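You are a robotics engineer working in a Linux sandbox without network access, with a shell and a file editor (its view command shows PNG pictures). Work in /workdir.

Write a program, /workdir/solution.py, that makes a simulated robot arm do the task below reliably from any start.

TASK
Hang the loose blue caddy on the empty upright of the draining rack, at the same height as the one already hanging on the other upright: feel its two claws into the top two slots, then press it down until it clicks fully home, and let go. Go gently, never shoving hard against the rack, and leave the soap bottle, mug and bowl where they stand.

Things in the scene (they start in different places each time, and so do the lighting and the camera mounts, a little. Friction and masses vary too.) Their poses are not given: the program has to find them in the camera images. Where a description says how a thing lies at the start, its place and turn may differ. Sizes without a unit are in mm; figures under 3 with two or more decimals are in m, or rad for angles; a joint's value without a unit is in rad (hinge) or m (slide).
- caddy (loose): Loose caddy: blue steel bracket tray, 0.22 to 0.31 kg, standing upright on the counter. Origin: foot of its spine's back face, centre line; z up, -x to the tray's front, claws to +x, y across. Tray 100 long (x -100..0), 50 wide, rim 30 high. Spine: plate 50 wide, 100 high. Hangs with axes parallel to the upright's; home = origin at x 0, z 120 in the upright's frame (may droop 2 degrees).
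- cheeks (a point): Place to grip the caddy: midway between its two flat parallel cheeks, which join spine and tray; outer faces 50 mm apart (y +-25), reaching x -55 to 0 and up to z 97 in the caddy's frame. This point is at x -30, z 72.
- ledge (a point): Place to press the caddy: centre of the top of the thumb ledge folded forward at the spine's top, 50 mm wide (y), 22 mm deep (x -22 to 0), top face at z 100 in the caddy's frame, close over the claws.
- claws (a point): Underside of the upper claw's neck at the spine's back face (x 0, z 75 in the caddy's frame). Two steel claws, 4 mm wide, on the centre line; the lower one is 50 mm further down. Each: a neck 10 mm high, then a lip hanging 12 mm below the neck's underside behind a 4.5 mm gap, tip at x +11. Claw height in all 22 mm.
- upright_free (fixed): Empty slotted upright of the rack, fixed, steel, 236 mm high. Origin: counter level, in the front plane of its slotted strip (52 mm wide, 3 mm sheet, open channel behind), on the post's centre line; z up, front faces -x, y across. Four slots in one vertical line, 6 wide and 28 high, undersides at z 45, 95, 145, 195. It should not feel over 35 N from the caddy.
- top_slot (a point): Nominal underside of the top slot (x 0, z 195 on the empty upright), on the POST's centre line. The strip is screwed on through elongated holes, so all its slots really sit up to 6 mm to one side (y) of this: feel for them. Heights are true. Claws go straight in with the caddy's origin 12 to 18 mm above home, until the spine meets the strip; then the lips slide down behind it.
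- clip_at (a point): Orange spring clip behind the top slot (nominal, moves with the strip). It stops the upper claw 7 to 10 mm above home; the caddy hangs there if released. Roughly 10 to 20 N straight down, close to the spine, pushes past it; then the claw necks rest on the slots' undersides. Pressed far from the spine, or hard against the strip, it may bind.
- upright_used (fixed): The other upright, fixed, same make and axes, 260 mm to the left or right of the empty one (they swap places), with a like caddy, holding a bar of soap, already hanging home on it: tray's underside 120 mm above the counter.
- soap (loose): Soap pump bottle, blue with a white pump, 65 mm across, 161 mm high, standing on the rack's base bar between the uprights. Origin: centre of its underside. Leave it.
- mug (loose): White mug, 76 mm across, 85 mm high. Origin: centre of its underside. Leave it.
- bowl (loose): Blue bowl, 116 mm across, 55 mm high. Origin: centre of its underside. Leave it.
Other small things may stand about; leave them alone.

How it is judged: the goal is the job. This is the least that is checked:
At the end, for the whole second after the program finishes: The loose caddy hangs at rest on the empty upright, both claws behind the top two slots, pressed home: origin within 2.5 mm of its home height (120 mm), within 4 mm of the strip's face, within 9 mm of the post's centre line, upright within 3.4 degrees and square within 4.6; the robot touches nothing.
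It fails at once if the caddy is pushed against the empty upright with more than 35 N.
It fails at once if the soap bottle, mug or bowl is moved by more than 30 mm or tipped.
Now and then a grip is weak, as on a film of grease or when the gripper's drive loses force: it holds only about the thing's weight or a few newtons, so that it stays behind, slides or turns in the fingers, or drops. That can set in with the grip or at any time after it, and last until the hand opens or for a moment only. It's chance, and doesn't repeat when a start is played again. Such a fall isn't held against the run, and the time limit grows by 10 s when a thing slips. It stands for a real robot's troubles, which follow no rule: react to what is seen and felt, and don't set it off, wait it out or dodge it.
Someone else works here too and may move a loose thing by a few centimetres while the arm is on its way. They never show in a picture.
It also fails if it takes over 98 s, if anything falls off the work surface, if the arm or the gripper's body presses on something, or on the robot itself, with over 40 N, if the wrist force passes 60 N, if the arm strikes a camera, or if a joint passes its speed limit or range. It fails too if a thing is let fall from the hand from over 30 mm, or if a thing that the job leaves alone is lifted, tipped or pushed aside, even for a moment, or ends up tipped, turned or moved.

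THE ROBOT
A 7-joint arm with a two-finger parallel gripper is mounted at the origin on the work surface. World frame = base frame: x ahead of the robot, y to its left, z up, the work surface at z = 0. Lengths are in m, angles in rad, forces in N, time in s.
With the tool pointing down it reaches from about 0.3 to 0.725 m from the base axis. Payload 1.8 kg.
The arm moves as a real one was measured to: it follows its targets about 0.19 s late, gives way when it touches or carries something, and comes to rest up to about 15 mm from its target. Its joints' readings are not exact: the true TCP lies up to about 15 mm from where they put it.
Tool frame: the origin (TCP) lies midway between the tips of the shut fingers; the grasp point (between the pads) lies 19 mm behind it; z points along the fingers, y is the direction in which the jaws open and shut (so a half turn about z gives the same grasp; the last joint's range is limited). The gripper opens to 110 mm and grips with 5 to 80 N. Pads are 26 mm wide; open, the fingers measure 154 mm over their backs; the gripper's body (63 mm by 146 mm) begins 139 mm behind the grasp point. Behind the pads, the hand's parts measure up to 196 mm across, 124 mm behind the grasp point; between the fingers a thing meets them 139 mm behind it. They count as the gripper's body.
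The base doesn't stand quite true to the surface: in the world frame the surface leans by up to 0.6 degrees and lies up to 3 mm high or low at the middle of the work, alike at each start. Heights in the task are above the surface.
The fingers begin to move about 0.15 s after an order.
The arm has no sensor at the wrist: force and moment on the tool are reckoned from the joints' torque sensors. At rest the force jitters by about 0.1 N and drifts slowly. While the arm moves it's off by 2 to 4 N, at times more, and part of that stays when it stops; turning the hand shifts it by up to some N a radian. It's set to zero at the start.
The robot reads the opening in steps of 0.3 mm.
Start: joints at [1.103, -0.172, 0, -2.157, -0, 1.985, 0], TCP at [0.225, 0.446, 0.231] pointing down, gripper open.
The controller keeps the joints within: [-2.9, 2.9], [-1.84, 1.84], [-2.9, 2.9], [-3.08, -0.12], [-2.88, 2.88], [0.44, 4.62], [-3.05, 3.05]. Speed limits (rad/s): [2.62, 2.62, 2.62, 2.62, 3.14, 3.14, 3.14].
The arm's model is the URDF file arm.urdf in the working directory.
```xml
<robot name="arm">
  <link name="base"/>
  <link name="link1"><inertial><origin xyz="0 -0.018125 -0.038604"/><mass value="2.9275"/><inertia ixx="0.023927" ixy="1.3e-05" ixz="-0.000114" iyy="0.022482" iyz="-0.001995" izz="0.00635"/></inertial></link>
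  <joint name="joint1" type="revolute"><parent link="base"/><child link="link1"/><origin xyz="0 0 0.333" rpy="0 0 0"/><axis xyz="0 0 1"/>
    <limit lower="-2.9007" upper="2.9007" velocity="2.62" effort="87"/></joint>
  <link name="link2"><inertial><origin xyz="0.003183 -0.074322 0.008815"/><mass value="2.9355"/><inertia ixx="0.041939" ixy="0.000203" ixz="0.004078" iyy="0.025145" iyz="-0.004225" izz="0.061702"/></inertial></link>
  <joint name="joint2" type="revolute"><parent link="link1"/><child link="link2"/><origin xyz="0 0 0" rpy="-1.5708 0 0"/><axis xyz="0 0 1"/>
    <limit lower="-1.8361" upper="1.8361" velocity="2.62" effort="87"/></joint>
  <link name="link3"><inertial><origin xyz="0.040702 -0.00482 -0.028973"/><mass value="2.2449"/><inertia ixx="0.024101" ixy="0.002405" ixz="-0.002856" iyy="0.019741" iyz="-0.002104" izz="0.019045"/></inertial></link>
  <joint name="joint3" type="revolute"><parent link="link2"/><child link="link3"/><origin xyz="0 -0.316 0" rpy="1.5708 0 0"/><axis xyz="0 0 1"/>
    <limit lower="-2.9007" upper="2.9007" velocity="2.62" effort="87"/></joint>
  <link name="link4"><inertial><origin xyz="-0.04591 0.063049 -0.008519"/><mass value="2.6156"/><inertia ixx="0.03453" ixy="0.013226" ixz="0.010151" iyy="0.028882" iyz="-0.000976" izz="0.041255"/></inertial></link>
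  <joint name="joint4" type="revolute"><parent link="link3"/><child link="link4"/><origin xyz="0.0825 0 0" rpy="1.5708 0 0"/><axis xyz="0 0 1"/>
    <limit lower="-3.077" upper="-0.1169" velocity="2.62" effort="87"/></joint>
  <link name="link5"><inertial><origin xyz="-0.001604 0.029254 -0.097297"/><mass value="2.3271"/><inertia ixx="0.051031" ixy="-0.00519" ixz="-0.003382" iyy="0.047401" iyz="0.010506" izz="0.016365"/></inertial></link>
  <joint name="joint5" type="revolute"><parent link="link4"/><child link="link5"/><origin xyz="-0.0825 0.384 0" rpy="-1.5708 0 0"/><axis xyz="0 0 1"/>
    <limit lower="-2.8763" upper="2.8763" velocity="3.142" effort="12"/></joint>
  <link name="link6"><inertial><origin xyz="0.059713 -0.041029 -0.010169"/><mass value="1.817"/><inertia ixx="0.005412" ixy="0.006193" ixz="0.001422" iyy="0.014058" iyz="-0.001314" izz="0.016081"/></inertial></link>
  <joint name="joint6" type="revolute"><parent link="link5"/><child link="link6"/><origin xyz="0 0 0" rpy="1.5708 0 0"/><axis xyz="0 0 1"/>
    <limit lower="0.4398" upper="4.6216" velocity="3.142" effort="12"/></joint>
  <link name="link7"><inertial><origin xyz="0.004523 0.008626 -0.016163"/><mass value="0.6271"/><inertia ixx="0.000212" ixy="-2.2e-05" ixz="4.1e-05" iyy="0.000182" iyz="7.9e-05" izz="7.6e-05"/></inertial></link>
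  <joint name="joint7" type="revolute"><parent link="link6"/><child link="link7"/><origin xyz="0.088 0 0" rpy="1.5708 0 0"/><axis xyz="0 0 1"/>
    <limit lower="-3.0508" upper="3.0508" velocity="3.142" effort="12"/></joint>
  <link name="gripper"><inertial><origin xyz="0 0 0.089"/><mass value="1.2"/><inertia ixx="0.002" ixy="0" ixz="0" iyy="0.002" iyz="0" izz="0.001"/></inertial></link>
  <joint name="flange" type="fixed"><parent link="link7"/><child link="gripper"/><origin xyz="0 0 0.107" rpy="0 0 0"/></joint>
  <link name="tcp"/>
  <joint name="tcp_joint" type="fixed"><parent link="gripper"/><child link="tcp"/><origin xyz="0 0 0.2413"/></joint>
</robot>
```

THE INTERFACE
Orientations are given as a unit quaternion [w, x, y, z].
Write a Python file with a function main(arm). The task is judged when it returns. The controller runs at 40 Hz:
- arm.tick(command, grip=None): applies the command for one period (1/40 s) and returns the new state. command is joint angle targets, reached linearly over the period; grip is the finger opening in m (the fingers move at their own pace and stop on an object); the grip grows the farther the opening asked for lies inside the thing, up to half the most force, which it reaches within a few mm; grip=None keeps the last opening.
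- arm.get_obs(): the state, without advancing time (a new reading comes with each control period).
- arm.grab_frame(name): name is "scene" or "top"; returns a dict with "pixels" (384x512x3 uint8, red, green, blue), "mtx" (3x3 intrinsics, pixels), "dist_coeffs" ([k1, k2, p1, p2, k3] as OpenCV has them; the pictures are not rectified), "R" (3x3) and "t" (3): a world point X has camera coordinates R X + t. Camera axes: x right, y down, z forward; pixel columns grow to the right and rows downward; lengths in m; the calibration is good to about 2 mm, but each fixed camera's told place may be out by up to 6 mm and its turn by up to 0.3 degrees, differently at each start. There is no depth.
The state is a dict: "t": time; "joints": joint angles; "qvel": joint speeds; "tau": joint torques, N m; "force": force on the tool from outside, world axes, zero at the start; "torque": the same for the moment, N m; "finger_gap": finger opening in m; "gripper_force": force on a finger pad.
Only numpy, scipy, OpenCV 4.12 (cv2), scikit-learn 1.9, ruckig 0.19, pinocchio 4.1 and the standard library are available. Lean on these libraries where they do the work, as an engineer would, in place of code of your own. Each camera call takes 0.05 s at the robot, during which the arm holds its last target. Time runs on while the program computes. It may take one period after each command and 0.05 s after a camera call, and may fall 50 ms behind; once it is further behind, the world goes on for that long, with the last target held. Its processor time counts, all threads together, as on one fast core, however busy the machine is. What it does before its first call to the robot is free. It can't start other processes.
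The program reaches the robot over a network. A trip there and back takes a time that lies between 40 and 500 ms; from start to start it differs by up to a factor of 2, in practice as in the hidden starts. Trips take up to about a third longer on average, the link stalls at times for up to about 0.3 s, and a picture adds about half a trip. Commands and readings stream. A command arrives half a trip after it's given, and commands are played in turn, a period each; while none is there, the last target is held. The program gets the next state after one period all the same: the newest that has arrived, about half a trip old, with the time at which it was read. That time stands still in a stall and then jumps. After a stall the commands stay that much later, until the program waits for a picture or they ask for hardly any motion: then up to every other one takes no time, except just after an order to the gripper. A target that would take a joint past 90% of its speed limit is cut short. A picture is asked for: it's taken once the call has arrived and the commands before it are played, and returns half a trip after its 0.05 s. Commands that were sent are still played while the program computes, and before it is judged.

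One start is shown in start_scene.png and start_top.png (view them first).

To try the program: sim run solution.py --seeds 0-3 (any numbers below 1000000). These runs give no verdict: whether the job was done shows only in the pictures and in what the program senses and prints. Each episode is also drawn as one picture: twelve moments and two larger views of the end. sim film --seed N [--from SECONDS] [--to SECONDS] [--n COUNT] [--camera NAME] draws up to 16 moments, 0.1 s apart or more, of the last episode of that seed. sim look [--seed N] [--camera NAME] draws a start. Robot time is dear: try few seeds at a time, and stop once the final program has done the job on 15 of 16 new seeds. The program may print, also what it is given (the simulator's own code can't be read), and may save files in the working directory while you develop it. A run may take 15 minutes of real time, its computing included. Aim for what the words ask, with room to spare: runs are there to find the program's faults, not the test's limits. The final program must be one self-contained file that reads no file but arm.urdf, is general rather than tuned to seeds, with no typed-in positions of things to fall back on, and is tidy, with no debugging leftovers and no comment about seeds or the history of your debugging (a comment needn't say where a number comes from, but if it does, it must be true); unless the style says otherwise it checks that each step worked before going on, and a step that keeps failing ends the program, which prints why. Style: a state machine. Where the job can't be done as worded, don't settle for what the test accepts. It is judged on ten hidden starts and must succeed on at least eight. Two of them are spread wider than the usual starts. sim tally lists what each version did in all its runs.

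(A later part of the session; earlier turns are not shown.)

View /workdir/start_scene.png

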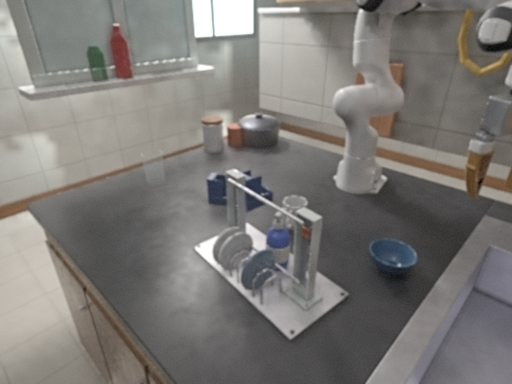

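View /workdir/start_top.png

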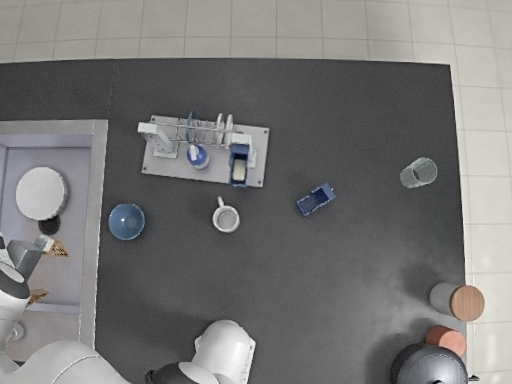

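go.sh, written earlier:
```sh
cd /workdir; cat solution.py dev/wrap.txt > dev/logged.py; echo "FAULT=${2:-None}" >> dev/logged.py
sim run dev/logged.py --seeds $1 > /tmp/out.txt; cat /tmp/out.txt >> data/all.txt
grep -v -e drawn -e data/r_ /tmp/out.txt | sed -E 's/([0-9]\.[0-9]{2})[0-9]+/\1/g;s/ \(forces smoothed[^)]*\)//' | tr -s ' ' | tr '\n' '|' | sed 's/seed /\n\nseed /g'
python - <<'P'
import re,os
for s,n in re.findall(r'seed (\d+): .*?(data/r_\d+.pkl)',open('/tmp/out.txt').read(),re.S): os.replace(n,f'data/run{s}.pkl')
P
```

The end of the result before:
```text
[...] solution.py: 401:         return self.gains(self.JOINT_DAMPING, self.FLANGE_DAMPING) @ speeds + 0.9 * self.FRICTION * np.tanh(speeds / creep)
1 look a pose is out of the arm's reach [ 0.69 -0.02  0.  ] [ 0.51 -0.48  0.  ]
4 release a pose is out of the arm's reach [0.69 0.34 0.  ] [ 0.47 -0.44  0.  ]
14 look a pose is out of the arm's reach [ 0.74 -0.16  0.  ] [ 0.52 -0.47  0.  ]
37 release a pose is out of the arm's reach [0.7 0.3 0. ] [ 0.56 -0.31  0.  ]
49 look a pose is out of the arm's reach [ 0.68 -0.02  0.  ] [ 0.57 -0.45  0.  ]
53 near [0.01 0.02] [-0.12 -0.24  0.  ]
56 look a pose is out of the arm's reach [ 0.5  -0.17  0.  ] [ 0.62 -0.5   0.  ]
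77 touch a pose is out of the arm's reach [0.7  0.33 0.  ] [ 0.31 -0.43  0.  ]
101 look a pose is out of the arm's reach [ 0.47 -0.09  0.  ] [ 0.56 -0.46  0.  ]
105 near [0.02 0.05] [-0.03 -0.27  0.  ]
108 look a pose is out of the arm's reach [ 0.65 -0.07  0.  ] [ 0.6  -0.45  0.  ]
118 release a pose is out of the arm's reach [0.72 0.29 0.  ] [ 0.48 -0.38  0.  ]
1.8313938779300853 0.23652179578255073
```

```bash
cd /workdir; python - <<'E'
exec(open('dev/ed.py').read())
rep('''        if clearance(self.rack.actInv(spot)[None], RACK) < 0.2 and abs(self.rack.actInv(spot)[1]) < 0.25:
''','''        spot[:2] *= min(1, LEANING_REACH / np.linalg.norm(spot[:2]))
        by_rack = self.rack.actInv(spot)
        if clearance(by_rack[None], RACK) < 0.2 and abs(by_rack[1]) < 0.25:
''')
rep("LANE = -155","LEANING_REACH = 0.6             # from the base axis, with the hand leaning\nLANE = -155")
rep("self.let_go(AJAR, 0.1)","self.let_go(AJAR, 0.08)")
rep('''            ledge, hollow = (sample(top.grey, top.project(place(caddy_at(x), spots))).mean() for spots in (LEDGE, HOLLOW))
''','''            # The ledge is lighter than the hollow before it, which helps to tell front from back.
            ledge, hollow = sample(top.grey, top.project(place(caddy_at(x), np.array([LEDGE, HOLLOW])))).mean(1)
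''')
rep('''        if np.any(joints < self.model.lowerPositionLimit + 0.05) or np.any(joints > self.model.upperPositionLimit - 0.05):
''','''        if np.minimum(joints - self.model.lowerPositionLimit, self.model.upperPositionLimit - joints).min() < 0.05:
''')
rep('''        return self.gains(self.JOINT_DAMPING, self.FLANGE_DAMPING) @ speeds + 0.9 * self.FRICTION * np.tanh(speeds / creep)
''','''        damping = self.gains(self.JOINT_DAMPING, self.FLANGE_DAMPING)
        return damping @ speeds + 0.9 * self.FRICTION * np.tanh(speeds / creep)
''')
save()
E
python dev/kin.py; bash dev/go.sh 18-25 | sed -E 's/\| [0-9.]+ s (survey|look|grasp|carry|sight|search|insert|seat|press|release|verify)//g'
```

```text
4 release a pose is out of the arm's reach [0.69 0.34 0.  ] [ 0.47 -0.44  0.  ]
37 release a pose is out of the arm's reach [0.7 0.3 0. ] [ 0.56 -0.31  0.  ]
53 near [0.01 0.02] [-0.12 -0.24  0.  ]
77 touch a pose is out of the arm's reach [0.7  0.33 0.  ] [ 0.31 -0.43  0.  ]
105 near [0.02 0.05] [-0.03 -0.27  0.  ]
118 release a pose is out of the arm's reach [0.72 0.29 0.  ] [ 0.48 -0.38  0.  ]
1.8313938779300853 0.23652179578255056


seed 18: ran (38.13 s, 1.12 s of it while the program computed)| peaks: {'wrist_N': 13.38, 'joint_speed': 0.34}; upsets: ['caddy was moved 35 mm at 6.4 s']| printed:| DRIFT [ 6.2 8.1 -0.2] 0.16| STAY [1.7 0.9] 0.06| STAY [1.2 0.5] 0.06| SIGHT [-3.2 1.4 0.6 -2.5] 1.68 0.07| SIGHT [-4.6 1.9 0.2 -1.6] 1.15 [ 4.5 5.2 3.5 3.9 19.3] 0.09| 19.2 s touch| TOUCH [ 0.2 -1. 199.2 -1.8 79.2 0.7] [0.2 0.2 0.1]| SLOT [ 0.7 2.6 212.6 -4. 69.9 -3.5]| SEATED [ 10.6 4.2 217.1 -3.7 3.9 -4.7] 10.71| PRESSED [ 9. 4. 198.6 -5. 19.8 -5.5] -1.48 15.45 [-1.1 0.3 11.9]| TUGGED -0.49| HANG [-0. 0.2 -2.4 -7.7] [ 0.7 2.4 2.3 14.3] 0.09| 36.7 s the caddy hangs home|

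seed 19: ran (37.11 s, 0.87 s of it while the program computed)| peaks: {'wrist_N': 12.55, 'joint_speed': 0.32}| printed:| DRIFT [ 8.8 12.9 -0.2] 0.20| STAY [2.4 0.2] 0.11| STAY [2.3 0.7] 0.11| SIGHT [-0.1 -0.7 2.1 0.2] 4.01 0.07| SIGHT [-2.8 2.1 3. 3. ] 2.17 [ 4.4 4.8 3.2 3.2 16.1] 0.07| 18.8 s touch| TOUCH [ 5.5 -0.1 198.4 -0.8 79.2 0. ] [5.5 6. 3.6]| SLOT [ 6.4 5. 216.5 -1. 68.4 -3.2]| SEATED [ 15.7 6.1 220.5 -0.9 6.2 0.7] 10.50| PRESSED [ 13.7 6.2 201. -3.3 24.9 3.3] -2.66 14.25 [-2.3 -0.3 11.7]| TUGGED -0.31| HANG [-0.1 2.6 1. -3.4] [ 0.7 2.1 2.1 13.8] 0.09| 35.7 s the caddy hangs home|

seed 20: ran (36.6 s, 0.68 s of it while the program computed)| peaks: {'wrist_N': 14.85, 'joint_speed': 0.51}; upsets: ['caddy was moved 26 mm at 5.6 s']| printed:| DRIFT [ 8.4 3.8 -0. ] 0.16| STAY [2.9 0.8] 0.13| STAY [2.5 1.1] 0.12| SIGHT [-2.7 5.4 -0.9 -4. ] 3.89 0.09| SIGHT [-4.7 7.8 0.1 -3.2] 1.28 [ 4.9 4.6 3. 3.1 18.8] 0.07| 18.9 s touch| TOUCH [ 5.6 -1.1 198.8 -1.2 78.9 -1.2] [5.6 4.8 2.8]| SLOT [ 6.1 -3.4 216.5 -2.2 67.1 -4.7]| SEATED [ 15. -1.4 219.5 -5. 2.6 -3.5] 9.94| PRESSED [ 13.5 -0.7 199.9 -2.6 19.3 -8. ] -2.82 16.35 [-0. -1. 11.3]| TUGGED -0.33| HANG [-0.1 2.8 1. -3. ] [ 0.7 2.1 2.1 14.7] 0.17| 35.2 s the caddy hangs home|

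seed 21: ran (34.84 s, 0.77 s of it while the program computed)| peaks: {'wrist_N': 12.91, 'joint_speed': 0.36}| printed:| DRIFT [10.1 6.8 0. ] 0.17| STAY [3.8 0.4] 0.11| STAY [3.6 2. ] 0.11| SIGHT [-0.5 2.1 -0.7 -0.9] 2.22 0.08| SIGHT [-3.1 3.6 -0.3 0.4] 0.80 [ 4.7 5.4 3.1 4. 21. ] 0.07| 18.1 s touch| TOUCH [ 1.9 -0.6 198.5 -0.1 79.9 0.6] [1.9 2.2 1. ]| SLOT [ 2.7 -5. 214.7 -0.6 67. -2.6]| SEATED [ 11.9 -3. 217. -1.3 8.3 -1.4] 10.51| PRESSED [ 9.9 -2.4 196.7 1.3 28.8 1.2] -4.32 14.85 [-0.7 0.5 12. ]| TUGGED -0.15| HANG [-0.1 3.4 -0.1 0.5] [ 0.7 2.5 2.2 14.9] 0.09| 33.4 s the caddy hangs home|

seed 22: ran (81.4 s, 1.46 s of it while the program computed)| peaks: {'wrist_N': 15.12, 'joint_speed': 0.54}| printed:| DRIFT [ 2.6 13.8 -0.5] 0.43| STAY [ 1.3 -1.5] 0.17| STAY [ 0.9 -2.4] 0.16| SIGHT [-3.4 11.4 -4.5 -6.9] -4.11 0.08| SIGHT [-3.2 12. -5.5 -5.8] -2.74 [ 4.7 4.3 3.3 2.6 15.9] 0.08| 18.0 s touch| TOUCH [ -4.8 -0.1 198.8 -0.5 80.7 0.5] [-4.8 -4.1 -3. ]| SLOT [ -4.8 -4.3 209.4 -4.2 70.5 -3.4]| SEATED [ 0.3 -1.5 210.8 -7. 13.2 0.2] 6.12| the spine did not meet the strip| 30.3 s back_out| SIGHT [ 1.7 2.6 -1.5 -0.1] -11.86 0.07| the caddy is not held as it should be| 33.0 s put_down| DRIFT [ 2.3 13.7 -0.3] 0.47| STAY [ 1.2 -1.5] 0.19| STAY [ 0.9 -2.4] 0.18| SIGHT [ 5.3 -1.4 -1.5 3.8] 2.74 0.07| SIGHT [ 2.9 0.8 -0.9 5.9] 1.50 [ 4.7 4.3 3.3 2.8 16.9] 0.06| 53.6 s touch| TOUCH [ 7.3 -0.9 199.1 0.1 79.2 0.9] [7.3 6.1 4.3]| SLOT [ 7.6 6.2 217.4 -11.6 69.1 -10.7]| SEATED [ 16.3 4.8 222.8 -36.9 5.5 0.4] 8.72| PRESSED [ 15.3 5.7 203.1 -31.7 24.1 2. ] -1.17 17.4 [ 0. -0.9 14.5]| TUGGED -0.50| HANG [-0.1 3.2 1.6 -2.2] [ 0.7 1.9 2.1 14.4] 0.13| 79.9 s the caddy hangs home|

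seed 23: ran (41.02 s, 1.15 s of it while the program computed)| peaks: {'wrist_N': 12.69, 'joint_speed': 0.36}; upsets: ['caddy was moved 27 mm at 5.1 s']| printed:| DRIFT [ 3.9 8. -0.3] 0.15| STAY [ 3.7 -2.2] 0.08| STAY [ 4. -2.1] 0.07| SIGHT [-2.2 0.2 5.8 -1.3] 0.44 0.06| SIGHT [-4.3 3.5 6.1 2.8] 0.65 [ 4.2 3. 3.1 1.5 10.7] 0.06| 20.8 s touch| TOUCH [ 10.5 0.6 198.3 -0.3 80.7 -1.1] [10.5 6.8 6.7]| SLOT [ 10.9 4.2 220.3 0.3 68.3 -3. ]| SEATED [ 20.8 5.6 222.2 -12.1 9.9 -0.9] 10.77| PRESSED [ 18.9 5.5 202.7 -16.4 28.3 -0.9] -4.03 14.7 [ 1. -0.3 12.5]| TUGGED -0.07| HANG [-0. 3.8 2.2 -3.1] [ 0.7 1.5 1.8 16.7] 0.10| 39.6 s the caddy hangs home|

seed 24: ran (38.68 s, 0.92 s of it while the program computed)| peaks: {'wrist_N': 12.64, 'joint_speed': 0.42}; upsets: ['caddy was moved 35 mm at 5.7 s']| printed:| DRIFT [ 9.1 9.5 -0.1] 0.19| STAY [0.4 0.1] 0.12| STAY [0.5 0.2] 0.12| SIGHT [-5.1 5. 2.8 -5.3] 3.36 0.08| SIGHT [-6.5 6.7 3.1 -3.4] 2.55 [ 4.9 3.3 3.1 1.8 13.9] 0.07| 20.8 s touch| TOUCH [ 7.5 -0.3 198.7 -0. 78.9 0.3] [7.5 4.7 4.2]| SLOT [ 8.1 -4.1 218.4 1.2 68.1 -2.4]| SEATED [ 17.1 -2.4 220.9 5.8 5.4 -4.1] 9.87| PRESSED [ 15.5 -2.5 201.3 5.3 23. -0.7] -2.93 15.14 [-2.5 -1. 12.4]| TUGGED -0.51| HANG [-0. 2.8 0.3 -2.7] [ 0.7 1.5 2.3 14.7] 0.10| 37.2 s the caddy hangs home|

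seed 25: ran (43.8 s, 1.22 s of it while the program computed)| peaks: {'wrist_N': 13.82, 'joint_speed': 0.53}| printed:| DRIFT [ 3.7 3.4 -0.2] 0.16| STAY [5.7 3.3] 0.09| STAY [5.7 2.5] 0.09| SIGHT [-3.7 2.8 3.2 -3.3] 2.32 0.08| SIGHT [-5.9 6.3 4. -0.3] 1.26 [ 4.9 3.4 3.6 2.1 16.3] 0.06| 23.2 s touch| TOUCH [ 8.8 -0.2 198.7 -0.9 79.6 -0.7] [8.8 5.5 5.4]| SLOT [ 9.4 5.2 218.8 -1.2 69.4 -3.6]| SEATED [ 19.2 6.9 222.3 -12.4 4. -5.3] 10.72| PRESSED [ 17.3 6.7 203.6 -14.7 23.5 -3.9] -1.78 15.75 [-1.1 0.3 11.6]| TUGGED -0.24| HANG [-0. 2.6 -0.6 -1. ] [ 0.7 1.6 2.1 14.2] 0.07| 42.4 s the caddy hangs home|8 run|
```

```bash
cd /workdir && cat -n solution.py | sed -n 1,540p
```

```bash
cd /workdir && cat -n solution.py | sed -n 540,1100p
```

```bash
cd /workdir && cat dev/pics.py dev/go.sh; ls dev; python dev/pics.py 22; sim tally | tail -30
```

```text
     1	"""Hang the loose caddy on the empty upright of the draining rack and press it home.
     2	
     3	The rack and the caddy are found by fitting their shapes to the camera pictures. The arm is
     4	driven as the soft spring it is: an offset of the joint targets makes a chosen force, and a small
     5	dither frees the joints of stiction, so the slots can be felt for with a few newtons.
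     6	The job itself is the state machine in class Job. Units are m, rad, N and s.
     7	"""
     8	import itertools
     9	from collections import Counter, deque, namedtuple
    10	
    11	import cv2
    12	import numpy as np
    13	import pinocchio as pin
    14	from scipy.interpolate import BSpline
    15	from scipy.ndimage import map_coordinates
    16	from scipy.optimize import least_squares
    17	
    18	DT = 0.025
    19	MM = 0.001
    20	DEG = np.pi / 180
    21	
    22	
    23	# ---------------------------------------------------------------- shapes
    24	
    25	def pose(xyz=(0, 0, 0), roll=0.0, pitch=0.0, yaw=0.0):
    26	    return pin.SE3(pin.rpy.rpyToMatrix(roll, pitch, yaw), np.array(xyz, float))
    27	
    28	
    29	def shifted(frame, offset):
    30	    """The frame moved by an offset given in its parent's axes."""
    31	    return pin.SE3(frame.rotation, frame.translation + offset)
    32	
    33	
    34	def at_height(frame, z):
    35	    return shifted(frame, [0, 0, z - frame.translation[2]])
    36	
    37	
    38	def place(frame, points):
    39	    return points @ frame.rotation.T + frame.translation
    40	
    41	
    42	def box(x, y, z):
    43	    """Corners of a box whose extents are given in mm."""
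    44	    return np.array(list(itertools.product(x, y, z))) * MM
    45	
    46	
    47	def rim(x, y, z, spacing):
    48	    """Points along a level rectangle, each with its outward normal."""
    49	    corners = np.array([[x[0], y[0], z], [x[1], y[0], z], [x[1], y[1], z], [x[0], y[1], z]])
    50	    rows = []
    51	    for a, b in zip(corners, np.roll(corners, -1, 0)):
    52	        length = np.linalg.norm(b - a)
    53	        normal = np.cross(b - a, [0, 0, 1]) / length
    54	        rows += [np.r_[p * MM, normal] for p in np.linspace(a, b, int(length / spacing) + 2)[1:-1]]
    55	    return np.array(rows)
    56	
    57	
    58	# Caddy frame: origin at the foot of the spine's back face, claws towards +x.
    59	CADDY = np.array([box((-100, 0), (-25, 25), (0, 30)), box((-3, 0), (-25, 25), (0, 100)),
    60	                  box((-55, 0), (22, 25), (0, 97)), box((-55, 0), (-25, -22), (0, 97)),
    61	                  box((-22, 0), (-25, 25), (97, 100))])
    62	LEDGE = box((-16, -11, -6), (-15, 0, 15), (100,))
    63	HOLLOW = box((-44, -37, -30), (-12, 0, 12), (97,))
    64	CHEEKS = np.array([-30, 0, 72]) * MM
    65	CLAW_TIP = np.array([11, 0, 80]) * MM
    66	SPINE_MIDDLE = np.array([0, 0, 50]) * MM
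    67	CADDY_WIDTH = 50 * MM
    68	CADDY_WEIGHT = 2.6
    69	HOME_HEIGHT = 120 * MM
    70	ENTRY_HEIGHT = 133.5 * MM
    71	
    72	# Rack frame: origin on the counter midway between the uprights' front faces, axes as theirs.
    73	UPRIGHT_Y = 130 * MM
    74	PLATE_TOP = 7.2
    75	PLATE_RIM = rim((-73.4, 126.6), (-200.4, 200.4), PLATE_TOP, 8)
    76	RACK_RIMS = np.vstack([PLATE_RIM] + [rim((0, 29.2), (y - 26.3, y + 26.3), 234.5, 4) for y in (-130, 130)])
    77	RACK = np.array([box((0, 29), (-160, -100), (0, 237)), box((0, 29), (100, 160), (0, 237)),
    78	                 box((29, 41), (-135, 135), (214, 228))])
    79	
    80	# Tool frame: origin between the fingertips, z along the fingers, jaws along y.
    81	GRASP_POINT = np.array([0, 0, -19]) * MM
    82	FLIP = pose(roll=np.pi)
    83	HAND = np.vstack([box(np.linspace(-32, 32, 5), np.linspace(-98, 98, 11), (-143, -200)),
    84	                  box((-13, 13), (-52, -27, 27, 52), (0, -25)), box((-13, 13), (-85, -55, 55, 85), (-60, -100))])
    85	
    86	
    87	def finger_shapes(gap):
    88	    """The two tapered fingers at a given opening, in the tool frame."""
    89	    corners = [(x, gap / 2 / MM + y, z) for z, thickness in ((0, 7), (-86, 42), (-108, 20))
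    90	               for x in (-10, 10) for y in (-1, thickness)]
    91	    return np.array([corners, np.multiply(corners, [1, -1, 1])]) * MM
    92	
    93	
    94	def clearance(points, boxes):
    95	    """Least distance of points from axis-aligned boxes."""
    96	    low, high = boxes.min(1)[:, None], boxes.max(1)[:, None]
    97	    return np.linalg.norm(np.maximum(np.maximum(low - points, points - high), 0), axis=2).min()
    98	
    99	
   100	class Failure(Exception):
   101	    """The job cannot go on."""
   102	
   103	
   104	# ---------------------------------------------------------------- vision
   105	
   106	def widen(image, pixels):
   107	    return cv2.dilate(image, cv2.getStructuringElement(cv2.MORPH_ELLIPSE, (2 * pixels + 1,) * 2))
   108	
   109	
   110	def soft_mask(chroma, level, least):
   111	    """0..1 mask of the things whose chroma is above a share (least) of their level.
   112	
   113	    The outline lies halfway between the local background's chroma and the thing's own, where
   114	    neither lighting nor blur moves it much.
   115	    """
   116	    share = cv2.blur(chroma / (level + 40), (3, 3))
   117	    near = widen(np.float32(share > least), 3)
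   118	    plain = (1 - near) * (share > -least)
   119	    chroma = chroma - cv2.blur(chroma * plain, (21, 21)) / (cv2.blur(plain, (21, 21)) + 0.01)
   120	    strength = np.maximum(widen(cv2.blur(chroma, (3, 3)), 3), 12)
   121	    return near * np.clip((chroma / strength - 0.2) / 0.5, 0, 1)
   122	
   123	
   124	class View:
   125	    """One picture with its camera model."""
   126	
   127	    def __init__(self, frame, correction):
   128	        self.rgb = frame["pixels"].astype(np.float32)
   129	        self.mtx = np.array(frame["mtx"], float)
   130	        self.dist = np.array(frame["dist_coeffs"], float)
   131	        self.told = pin.SE3(np.array(frame["R"], float), np.array(frame["t"], float)).inverse()
   132	        self.correct(correction)
   133	        red, green, blue = cv2.split(self.rgb)
   134	        self.grey = (red + green + blue) / 3
   135	        self.blue = soft_mask(blue - (red + green) / 2, blue, 0.11)
   136	        self.orange = soft_mask(cv2.morphologyEx(red - blue, cv2.MORPH_CLOSE, np.ones((3, 3))), red, 0.19)
   137	        self.teal = (self.blue > 0.3) & (cv2.blur(green - red - 0.42 * (blue - red), (3, 3)) > 0)
   138	
   139	    def correct(self, correction):
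   140	        """Apply a shift and a small turn to the camera's told mount."""
   141	        self.mount = pin.SE3(pin.exp3(correction[3:]) @ self.told.rotation, self.told.translation + correction[:3])
   142	
   143	    def project(self, points):
   144	        local = (points - self.mount.translation) @ self.mount.rotation
   145	        pixels, flat = self.mtx[:2, 2], local[..., :2] / local[..., 2:]
   146	        r2 = (flat ** 2).sum(-1, keepdims=True)
   147	        k1, k2, _, _, k3 = self.dist
   148	        return pixels + flat * (1 + r2 * (k1 + r2 * (k2 + r2 * k3))) * np.diag(self.mtx)[:2]
   149	
   150	    def point_at(self, pixel, height):
   151	        flat = cv2.undistortPoints(np.array(pixel, float).reshape(1, 1, 2), self.mtx, self.dist).ravel()
   152	        ray, eye = self.mount.rotation @ np.r_[flat, 1], self.mount.translation
   153	        return eye + ray * (height - eye[2]) / ray[2]
   154	
   155	    def distance(self, shapes, pixels):
   156	        """Signed distance of pixels from the outline of a union of convex shapes (negative inside)."""
   157	        distances = []
   158	        for corners in self.project(shapes):
   159	            hull = corners[cv2.convexHull(corners.astype(np.float32), returnPoints=False)[:, 0]]
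   160	            normals = (np.roll(hull, -1, 0) - hull)[:, ::-1] * [1, -1]
   161	            normals /= np.linalg.norm(normals, axis=1, keepdims=True) + 1e-9
   162	            distances.append((normals @ pixels.T - (normals * hull).sum(1)[:, None]).max(0))
   163	        return np.min(distances, 0)
   164	
   165	    def coverage(self, shapes, pixels, grow=0.0):
   166	        return np.clip(0.5 + (grow - self.distance(shapes, pixels)) / 1.6, 0, 1)
   167	
   168	    def pixels_near(self, shapes, margin):
   169	        corners = self.project(shapes).reshape(-1, 2)
   170	        low = np.maximum(corners.min(0) - margin, 0).astype(int)
   171	        high = np.minimum(corners.max(0) + margin, self.grey.shape[::-1]).astype(int)
   172	        pixels = np.mgrid[low[0]:max(high[0], low[0]), low[1]:max(high[1], low[1])].reshape(2, -1).T
   173	        return pixels[self.distance(shapes, pixels) < margin]
   174	
   175	
   176	def sample(image, pixels):
   177	    return map_coordinates(image, [pixels[..., 1], pixels[..., 0]], order=1, mode="nearest")
   178	
   179	
   180	def at(image, pixels):
   181	    return image[pixels[:, 1], pixels[:, 0]]
   182	
   183	
   184	def spot_plate(top):
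   185	    """Rough x, y and yaw of the rack, from the light rectangle of its base plate."""
   186	    cell, half = 5 * MM, 50
   187	    grid = np.stack(np.meshgrid(np.arange(0.1, 1.1, cell), np.arange(-0.8, 0.8, cell), [PLATE_TOP * MM],
   188	                                indexing="ij"), -1)[:, :, 0]
   189	    plan = cv2.GaussianBlur(sample(np.log(top.grey + 10), top.project(grid)), (0, 0), 1)
   190	    slope = np.dstack(np.gradient(plan))
   191	    slope /= np.linalg.norm(slope, axis=2, keepdims=True) + 0.04
   192	    best = (0.0, None)
   193	    for yaw in np.arange(-48, 49, 3) * DEG:
   194	        turn = pose(yaw=yaw)
   195	        cells = np.round(place(turn, PLATE_RIM[:, :3])[:, :2] / cell).astype(int) + half
   196	        template = np.zeros((2 * half + 1, 2 * half + 1, 2), np.float32)
   197	        template[tuple(cells.T)] = -place(turn, PLATE_RIM[:, 3:])[:, :2] / len(cells)
   198	        _, score, _, (column, row) = cv2.minMaxLoc(cv2.matchTemplate(slope, template, cv2.TM_CCORR))
   199	        if score > best[0]:
   200	            best = (score, np.r_[grid[row + half, column + half, :2], yaw])
   201	    return best[1] if best[0] > 0.35 else None
   202	
   203	
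   204	def rim_edges(view, rack, reach):
   205	    """Strongest light-to-dark step across each rim point of the rack: pixel, normal, is it clear."""
   206	    points, outward = place(rack, RACK_RIMS[:, :3]), RACK_RIMS[:, 3:] @ rack.rotation.T
   207	    pixels = view.project(points)
   208	    normals = (view.project(points + MM * np.cross(outward, [0, 0, 1])) - pixels)[:, ::-1] * [1, -1]
   209	    normals *= np.sign(((view.project(points + MM * outward) - pixels) * normals).sum(1, keepdims=True))
   210	    normals /= np.linalg.norm(normals, axis=1, keepdims=True)
   211	    steps = np.arange(-reach, reach + 0.01, 0.125)
   212	    line = pixels[:, None] + steps[:, None] * normals[:, None]
   213	    drop = sample(view.grey, line - 0.7 * normals[:, None]) - sample(view.grey, line + 0.7 * normals[:, None])
   214	    peak = drop.argmax(1)
   215	    return pixels + steps[peak, None] * normals, normals, (drop.max(1) > 10) & (peak > 0) & (peak < len(steps) - 1)
   216	
   217	
   218	def find_rack(top, scene):
   219	    """The rack's pose and both cameras' mount corrections, fitted together; None if not found."""
   220	    rough = spot_plate(top)
   221	    if rough is None:
   222	        return None
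   223	    prior = np.r_[rough[:2], np.zeros(3), rough[2], np.zeros(12)]
   224	    sigma = np.r_[1, 1, 0.004, 0.008, 0.008, 1, np.tile(np.repeat([0.003, 0.002], 3), 2)]
   225	
   226	    def misses(x):
   227	        points = place(pose(x[:3], *x[3:6]), RACK_RIMS[:, :3])
   228	        top.correct(x[6:12])
   229	        scene.correct(x[12:])
   230	        return [((view.project(points) - pixels) * normals).sum(1)[clear]
   231	                for view, (pixels, normals, clear) in zip((top, scene), edges)]
   232	
   233	    def residuals(x):
   234	        miss = np.concatenate(misses(x)) / 0.3
   235	        return np.r_[0.6 * np.sign(miss) * np.sqrt(np.log1p(miss ** 2)), (x - prior) / sigma]
   236	
   237	    x = prior
   238	    for reach in ((3, 7), (2, 4), (2, 2.5), (1.5, 1.5)):
   239	        edges = [rim_edges(view, pose(x[:3], *x[3:6]), r) for view, r in zip((top, scene), reach)]
   240	        x = least_squares(residuals, x, x_scale=0.003, max_nfev=12).x
   241	        fitting = [np.sum(np.abs(miss) < 0.7) / len(RACK_RIMS) for miss in misses(x)]
   242	    if min(fitting) < 0.3:
   243	        return None
   244	    return pose(x[:3], *x[3:6]), {"top": x[6:12], "scene": x[12:]}
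   245	
   246	
   247	PIXEL_DOUBT = 1.8       # far above a pixel's noise, because neighbouring pixels err together
   248	Sighting = namedtuple("Sighting", "view mask shapes_at usable")
   249	
   250	
   251	def fit_outline(sightings, start, sigma, margin=8):
   252	    """Fit x, with a prior of 0 +- sigma, so that each sighting's shapes_at(x) covers its colour mask.
   253	
   254	    A sighting's usable(pixels) picks the pixels that may be judged. Returns x, its covariance and
   255	    the share of the visible outline's area that disagrees with the masks.
   256	    """
   257	    patches = [view.pixels_near(shapes_at(start), margin) for view, _, shapes_at, _ in sightings]
   258	    patches = [pixels[sighting.usable(pixels)] for sighting, pixels in zip(sightings, patches)]
   259	    seen = np.concatenate([at(sighting.mask, pixels) for sighting, pixels in zip(sightings, patches)])
   260	    scale = np.r_[sigma, 0.4]       # the last unknown is how far blur has grown the outline, in pixels
   261	
   262	    def residuals(scaled):
   263	        *x, grow = scaled * scale
   264	        drawn = [sighting.view.coverage(sighting.shapes_at(np.array(x)), pixels, grow)
   265	                 for sighting, pixels in zip(sightings, patches)]
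   266	        return np.r_[np.concatenate(drawn) - seen, PIXEL_DOUBT * scaled]
   267	
   268	    fit = least_squares(residuals, np.r_[start, 0] / scale, max_nfev=14, ftol=1e-3, x_scale="jac")
   269	    miss = fit.fun[:len(seen)]
   270	    covariance = PIXEL_DOUBT ** 2 * np.linalg.inv(fit.jac.T @ fit.jac) * np.outer(scale, scale)
   271	    area = (miss + seen).sum()
   272	    return (fit.x * scale)[:-1], covariance[:-1, :-1], np.abs(miss).sum() / area if area > 40 else 1.0
   273	
   274	
   275	def find_standing_caddy(top, counter, usable):
   276	    """Pose of the caddy standing on the counter's plane, or None."""
   277	    mask = (top.blue > 0.5) & ~top.teal
   278	    pixels = np.argwhere(mask)[:, ::-1]
   279	    mask[tuple(pixels[~usable(pixels)].T[::-1])] = False
   280	    count, labels, stats, centres = cv2.connectedComponentsWithStats(mask.astype(np.uint8))
   281	    best = (np.inf, None)
   282	    for label in np.flatnonzero((stats[:, cv2.CC_STAT_AREA] > 250) & (stats[:, cv2.CC_STAT_AREA] < 2000)):
   283	        middle = counter.actInv(top.point_at(centres[label], 45 * MM))
   284	
   285	        def caddy_at(x):
   286	            return counter * pose(np.r_[middle[:2] + x[:2], 0], yaw=x[2]) * pose([45 * MM, 0, 0])
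   287	
   288	        def shapes_at(x):
   289	            return place(caddy_at(x), CADDY)
   290	
   291	        blob = np.argwhere(labels == label)[:, ::-1]
   292	        yaws = np.arange(-180, 180, 10) * DEG
   293	        spill = np.array([np.maximum(top.distance(shapes_at([0, 0, yaw]), blob) + 1, 0).mean() for yaw in yaws])
   294	        dips = np.flatnonzero((spill <= np.roll(spill, 1)) & (spill <= np.roll(spill, -1)))
   295	        dips = yaws[dips[np.argsort(spill[dips])[:3]]]
   296	        for yaw in [dips[0], dips[0] + np.pi] + [other for other in dips if abs(np.sin(other - dips[0])) > 0.3]:
   297	            sighting = Sighting(top, top.blue, shapes_at, lambda p: usable(p) & ~at(top.teal, p))
   298	            x, _, mismatch = fit_outline([sighting], [0, 0, yaw], [0.1, 0.1, 10], 6)
   299	            # The ledge is lighter than the hollow before it, which helps to tell front from back.
   300	            ledge, hollow = sample(top.grey, top.project(place(caddy_at(x), np.array([LEDGE, HOLLOW])))).mean(1)
   301	            score = mismatch - 0.1 * np.clip(np.log(ledge / hollow), -0.6, 0.6)
   302	            if mismatch < 0.22 and score < best[0]:
   303	                best = (score, caddy_at(x))
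   304	    return best[1]
   305	
   306	# ---------------------------------------------------------------- arm
   307	
   308	def clock(seconds):
   309	    """The times of the periods in a stretch of time."""
   310	    return np.arange(DT, seconds, DT)
   311	
   312	
   313	class Interrupt(Exception):
   314	    """Something was felt that ends the present state at once."""
   315	
   316	    def __init__(self, state, reason):
   317	        super().__init__(reason)
   318	        self.state = state
   319	
   320	
   321	class Robot:
   322	    """The arm as an impedance: gains and friction were identified from its logged motion."""
   323	
   324	    JOINT_STIFFNESS = np.diag([40.0, 30, 50, 25, 35, 25, 10])
   325	    JOINT_DAMPING = np.diag([4.0, 6, 5, 5, 3, 2, 1])
   326	    FLANGE_STIFFNESS = np.diag([400.0] * 3 + [15.0] * 3)
   327	    FLANGE_DAMPING = np.diag([37.0] * 3 + [2.0] * 3)
   328	    FRICTION = np.array([0.8, 1.2, 0.6, 0.72, 0.78, 0.76, 0.32])
   329	    DITHER = np.outer([1, 1, 0, -1, -1, 0], FRICTION * [1.6, 1.9, 1.6, -1.9, 1.35, 1.35, 1.35])
   330	    LAST_JOINT_RANGE = 2.95
   331	
   332	    def __init__(self, arm):
   333	        self.arm = arm
   334	        self.model = pin.buildModelFromUrdf("arm.urdf")
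   335	        self.data = self.model.createData()
   336	        self.tcp_id, self.flange_id = self.model.getFrameId("tcp"), self.model.getFrameId("gripper")
   337	        self.state = arm.get_obs()
   338	        self.target = np.array(self.state["joints"])
   339	        self.bias = np.zeros(7)
   340	        self.payload = 0.0
   341	        self.opening = None
   342	        self.watch = None
   343	        self.ticks = 0
   344	        self.recent = deque([self.state], len(self.DITHER))
   345	
   346	    def fk(self, joints):
   347	        pin.framesForwardKinematics(self.model, self.data, joints)
   348	        return self.data.oMf[self.tcp_id].copy()
   349	
   350	    def jacobian(self, joints, frame):
   351	        return pin.computeFrameJacobian(self.model, self.data, joints, frame, pin.LOCAL_WORLD_ALIGNED)
   352	
   353	    def joint_motion(self, joints, twist):
   354	        """Joint motion for a small motion of the TCP, with the elbow's swivel (joint 3) left as it is."""
   355	        return np.linalg.lstsq(self.jacobian(joints, self.tcp_id) * [1, 1, 0, 1, 1, 1, 1], twist, rcond=None)[0]
   356	
   357	    def ik(self, tool, joints):
   358	        joints = joints.copy()
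   359	        for _ in range(60):
   360	            now = self.fk(joints)
   361	            error = np.r_[tool.translation - now.translation, pin.log3(tool.rotation @ now.rotation.T)]
   362	            if np.abs(error).max() < 1e-6:
   363	                return joints
   364	            change = self.joint_motion(joints, error)
   365	            joints += change * min(1, 0.3 / np.abs(change).max())
   366	        raise Failure("a pose is out of the arm's reach")
   367	
   368	    def solve(self, tool, joints):
   369	        """As ik for a far pose; the hand's turn is cut short where the last joint's range ends."""
   370	        seed = joints.copy()
   371	        seed[0] = np.arctan2(tool.translation[1], tool.translation[0])
   372	        seed[6] = seed[0] - np.arctan2(tool.rotation[1, 0], tool.rotation[0, 0])
   373	        joints = self.ik(tool, seed)
   374	        joints[6] = np.clip((joints[6] + np.pi) % (2 * np.pi) - np.pi, -self.LAST_JOINT_RANGE, self.LAST_JOINT_RANGE)
   375	        if np.minimum(joints - self.model.lowerPositionLimit, self.model.upperPositionLimit - joints).min() < 0.05:
   376	            raise Failure("a pose is outside the joints' range")
   377	        return joints
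   378	
   379	    @property
   380	    def time(self):
   381	        return self.state["t"]
   382	
   383	    @property
   384	    def joints(self):
   385	        """Joint readings, averaged over one cycle of the dither."""
   386	        return np.mean([state["joints"] for state in self.recent], 0)
   387	
   388	    @property
   389	    def force(self):
   390	        return np.mean([state["force"] for state in self.recent], 0)
   391	
   392	    @property
   393	    def tool(self):
   394	        return self.fk(self.joints)
   395	
   396	    def gains(self, joint_gains, flange_gains):
   397	        jacobian = self.jacobian(self.target, self.flange_id)
   398	        return joint_gains + jacobian.T @ flange_gains @ jacobian
   399	
   400	    def drag(self, speeds, creep):
   401	        """Torques that make up for damping and friction; friction builds up over the creep speed."""
   402	        damping = self.gains(self.JOINT_DAMPING, self.FLANGE_DAMPING)
   403	        return damping @ speeds + 0.9 * self.FRICTION * np.tanh(speeds / creep)
   404	
   405	    def step(self, torque=0.0, wrench=np.zeros(6), dither=False):
   406	        """One period at self.target, adding joint torques and a wrench (world axes, at the TCP).
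   407	
   408	        Returns whether a new reading came: none does while the link stalls.
   409	        """
   410	        wrench = wrench + [0, 0, self.payload, 0, 0, 0]
   411	        torque = torque + self.bias + self.jacobian(self.target, self.tcp_id).T @ wrench
   412	        if dither:
   413	            torque = torque + self.DITHER[self.ticks % len(self.DITHER)]
   414	        offset = np.linalg.solve(self.gains(self.JOINT_STIFFNESS, self.FLANGE_STIFFNESS), torque)
   415	        before, self.state = self.time, self.arm.tick(self.target + offset, self.opening)
   416	        self.ticks += 1
   417	        if self.time == before:
   418	            return False
   419	        self.recent.append(self.state)
   420	        if self.watch:
   421	            self.watch()
   422	        return True
   423	
   424	    def wait(self, seconds):
   425	        readings = 0
   426	        while readings < seconds / DT:
   427	            readings += self.step()
   428	
   429	    def picture(self, camera):
   430	        """A frame taken at rest; the readings are brought up to the same moment."""
   431	        self.wait(0.1)
   432	        frame = self.arm.grab_frame(camera)
   433	        self.state = self.arm.get_obs()
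   434	        self.recent.extend([self.state] * self.recent.maxlen)
   435	        return frame
   436	
   437	    def relax(self):
   438	        """Stay where the arm is, without pushing."""
   439	        self.target = np.array(self.state["joints"])
   440	
   441	    def settle(self, tolerance, least=0.3, most=2.0):
   442	        """Come to rest on the target, learning the torque that it takes to stay there."""
   443	        self.wait(0.2)
   444	        goal, calm = self.fk(self.target).translation, 0
   445	        for _ in range(round(most / DT)):
   446	            if not self.step(dither=True):
   447	                continue
   448	            error = self.target - self.state["joints"]
   449	            self.bias += 1.3 * DT * self.gains(self.JOINT_STIFFNESS, self.FLANGE_STIFFNESS) @ error
   450	            calm = calm + DT if np.linalg.norm(self.tool.translation - goal) < tolerance else 0
   451	            if calm >= least:
   452	                break
   453	
   454	    def plan(self, tools, speed):
   455	        """Joint targets, a period apart, along straight legs with rounded corners."""
   456	        knots = [self.target]
   457	        for tool in tools:
   458	            start, end = knots[-1], self.solve(tool, knots[-1])
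   459	            a, b = self.fk(start).translation, tool.translation
   460	            for share in np.linspace(0, 1, 5)[1:]:
   461	                between = start + share * (end - start)
   462	                knots.append(self.ik(pin.SE3(self.fk(between).rotation, a + share * (b - a)), between))
   463	        spline = BSpline(np.r_[[0] * 3, np.linspace(0, 1, len(knots) - 2), [1] * 3], np.array(knots), 3)
   464	        dense = np.linspace(0, 1, 200)
   465	        path = spline(dense)
   466	        travel = np.linalg.norm(np.diff([self.fk(q).translation for q in path], axis=0), axis=1) / speed
   467	        turn = np.linalg.norm(np.diff(path, axis=0) / [1, 1, 1, 1, 1.3, 1.3, 1.6], axis=1)
   468	        clock = np.r_[0, np.cumsum(np.hypot(travel, turn) + 1e-9)]
   469	        phase = np.linspace(0, 1, round((1.2 * clock[-1] + 0.5) / DT))
   470	        return spline(np.interp(clock[-1] * phase ** 2 * (3 - 2 * phase), clock, dense))
   471	
   472	    def move(self, *tools, speed=0.35, stop_force=None):
   473	        """Move through tool poses. Returns False if stopped by more than stop_force against the motion."""
   474	        path = self.plan(tools, speed)
   475	        speeds = np.gradient(path, DT, axis=0)
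   476	        accelerations = np.gradient(speeds, DT, axis=0)
   477	        heading = tools[-1].translation - self.fk(self.target).translation
   478	        heading /= np.linalg.norm(heading) + 1e-9
   479	        rest = self.force
   480	        for target, qd, qdd in zip(path, speeds, accelerations):
   481	            self.target = target
   482	            self.step(self.drag(qd, 0.004) + pin.crba(self.model, self.data, self.target) @ qdd)
   483	            if stop_force and (rest - self.state["force"]) @ heading > stop_force:
   484	                self.relax()
   485	                self.wait(0.3)
   486	                return False
   487	        return True
   488	
   489	    def open_fingers(self, opening):
   490	        self.opening = opening
   491	        for _ in clock(2):
   492	            self.step()
   493	            if self.state["finger_gap"] > opening - 2 * MM:
   494	                break
   495	
   496	    def close_fingers(self, width):
   497	        """Grip a thing of about this width, slowly at the end so as not to knock it."""
   498	        near = width + 12 * MM
   499	        for opening in np.r_[np.linspace(self.opening, near, 6), np.linspace(near, width - 4 * MM, 18)]:
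   500	            self.opening = opening
   501	            self.step()
   502	        self.opening = width - 12 * MM
   503	        for _ in clock(1.2):
   504	            self.step()
   505	            if self.state["gripper_force"] > 30:
   506	                break
   507	        self.wait(0.2)
   508	
   509	
   510	class Feeler:
   511	    """Hybrid control of the held caddy in the upright's frame.
   512	
   513	    Its coordinates are x, y, z of the upper claw's tip, then roll, pitch and yaw. An axis with a
   514	    goal is steered there at a bounded speed; an axis whose goal is FREE gives way.
   515	    """
   516	
   517	    FREE = np.nan
   518	    TOP_SPEED = np.array([14 * MM, 8 * MM, 8 * MM, 4 * DEG, 4 * DEG, 4 * DEG])
   519	    GAIN = np.array([0, 0.5, 2.0, 1.2, 1.2, 0.5])
   520	    CREEP = 0.03
   521	
   522	    def __init__(self, robot, upright, in_hand):
   523	        self.robot, self.upright, self.claw = robot, upright, in_hand * pose(CLAW_TIP)
   524	        self.anchor = self.coordinates(robot.fk(robot.target))
   525	        self.anchors = deque([self.anchor], 8)
   526	        self.rest_force, self.most_load = robot.force, 28.0
   527	        self.trail = [self.coordinates(robot.tool)]
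   528	
   529	    def coordinates(self, tool):
   530	        claw = self.upright.actInv(tool * self.claw)
   531	        return np.r_[claw.translation, pin.rpy.matrixToRpy(claw.rotation)]
   532	
   533	    @property
   534	    def now(self):
   535	        return self.trail[-1]
   536	
   537	    @property
   538	    def load(self):
   539	        """Force on the tool in the upright's axes, relative to the start of the contact work."""
   540	        return (self.robot.force - self.rest_force) @ self.upright.rotation
```

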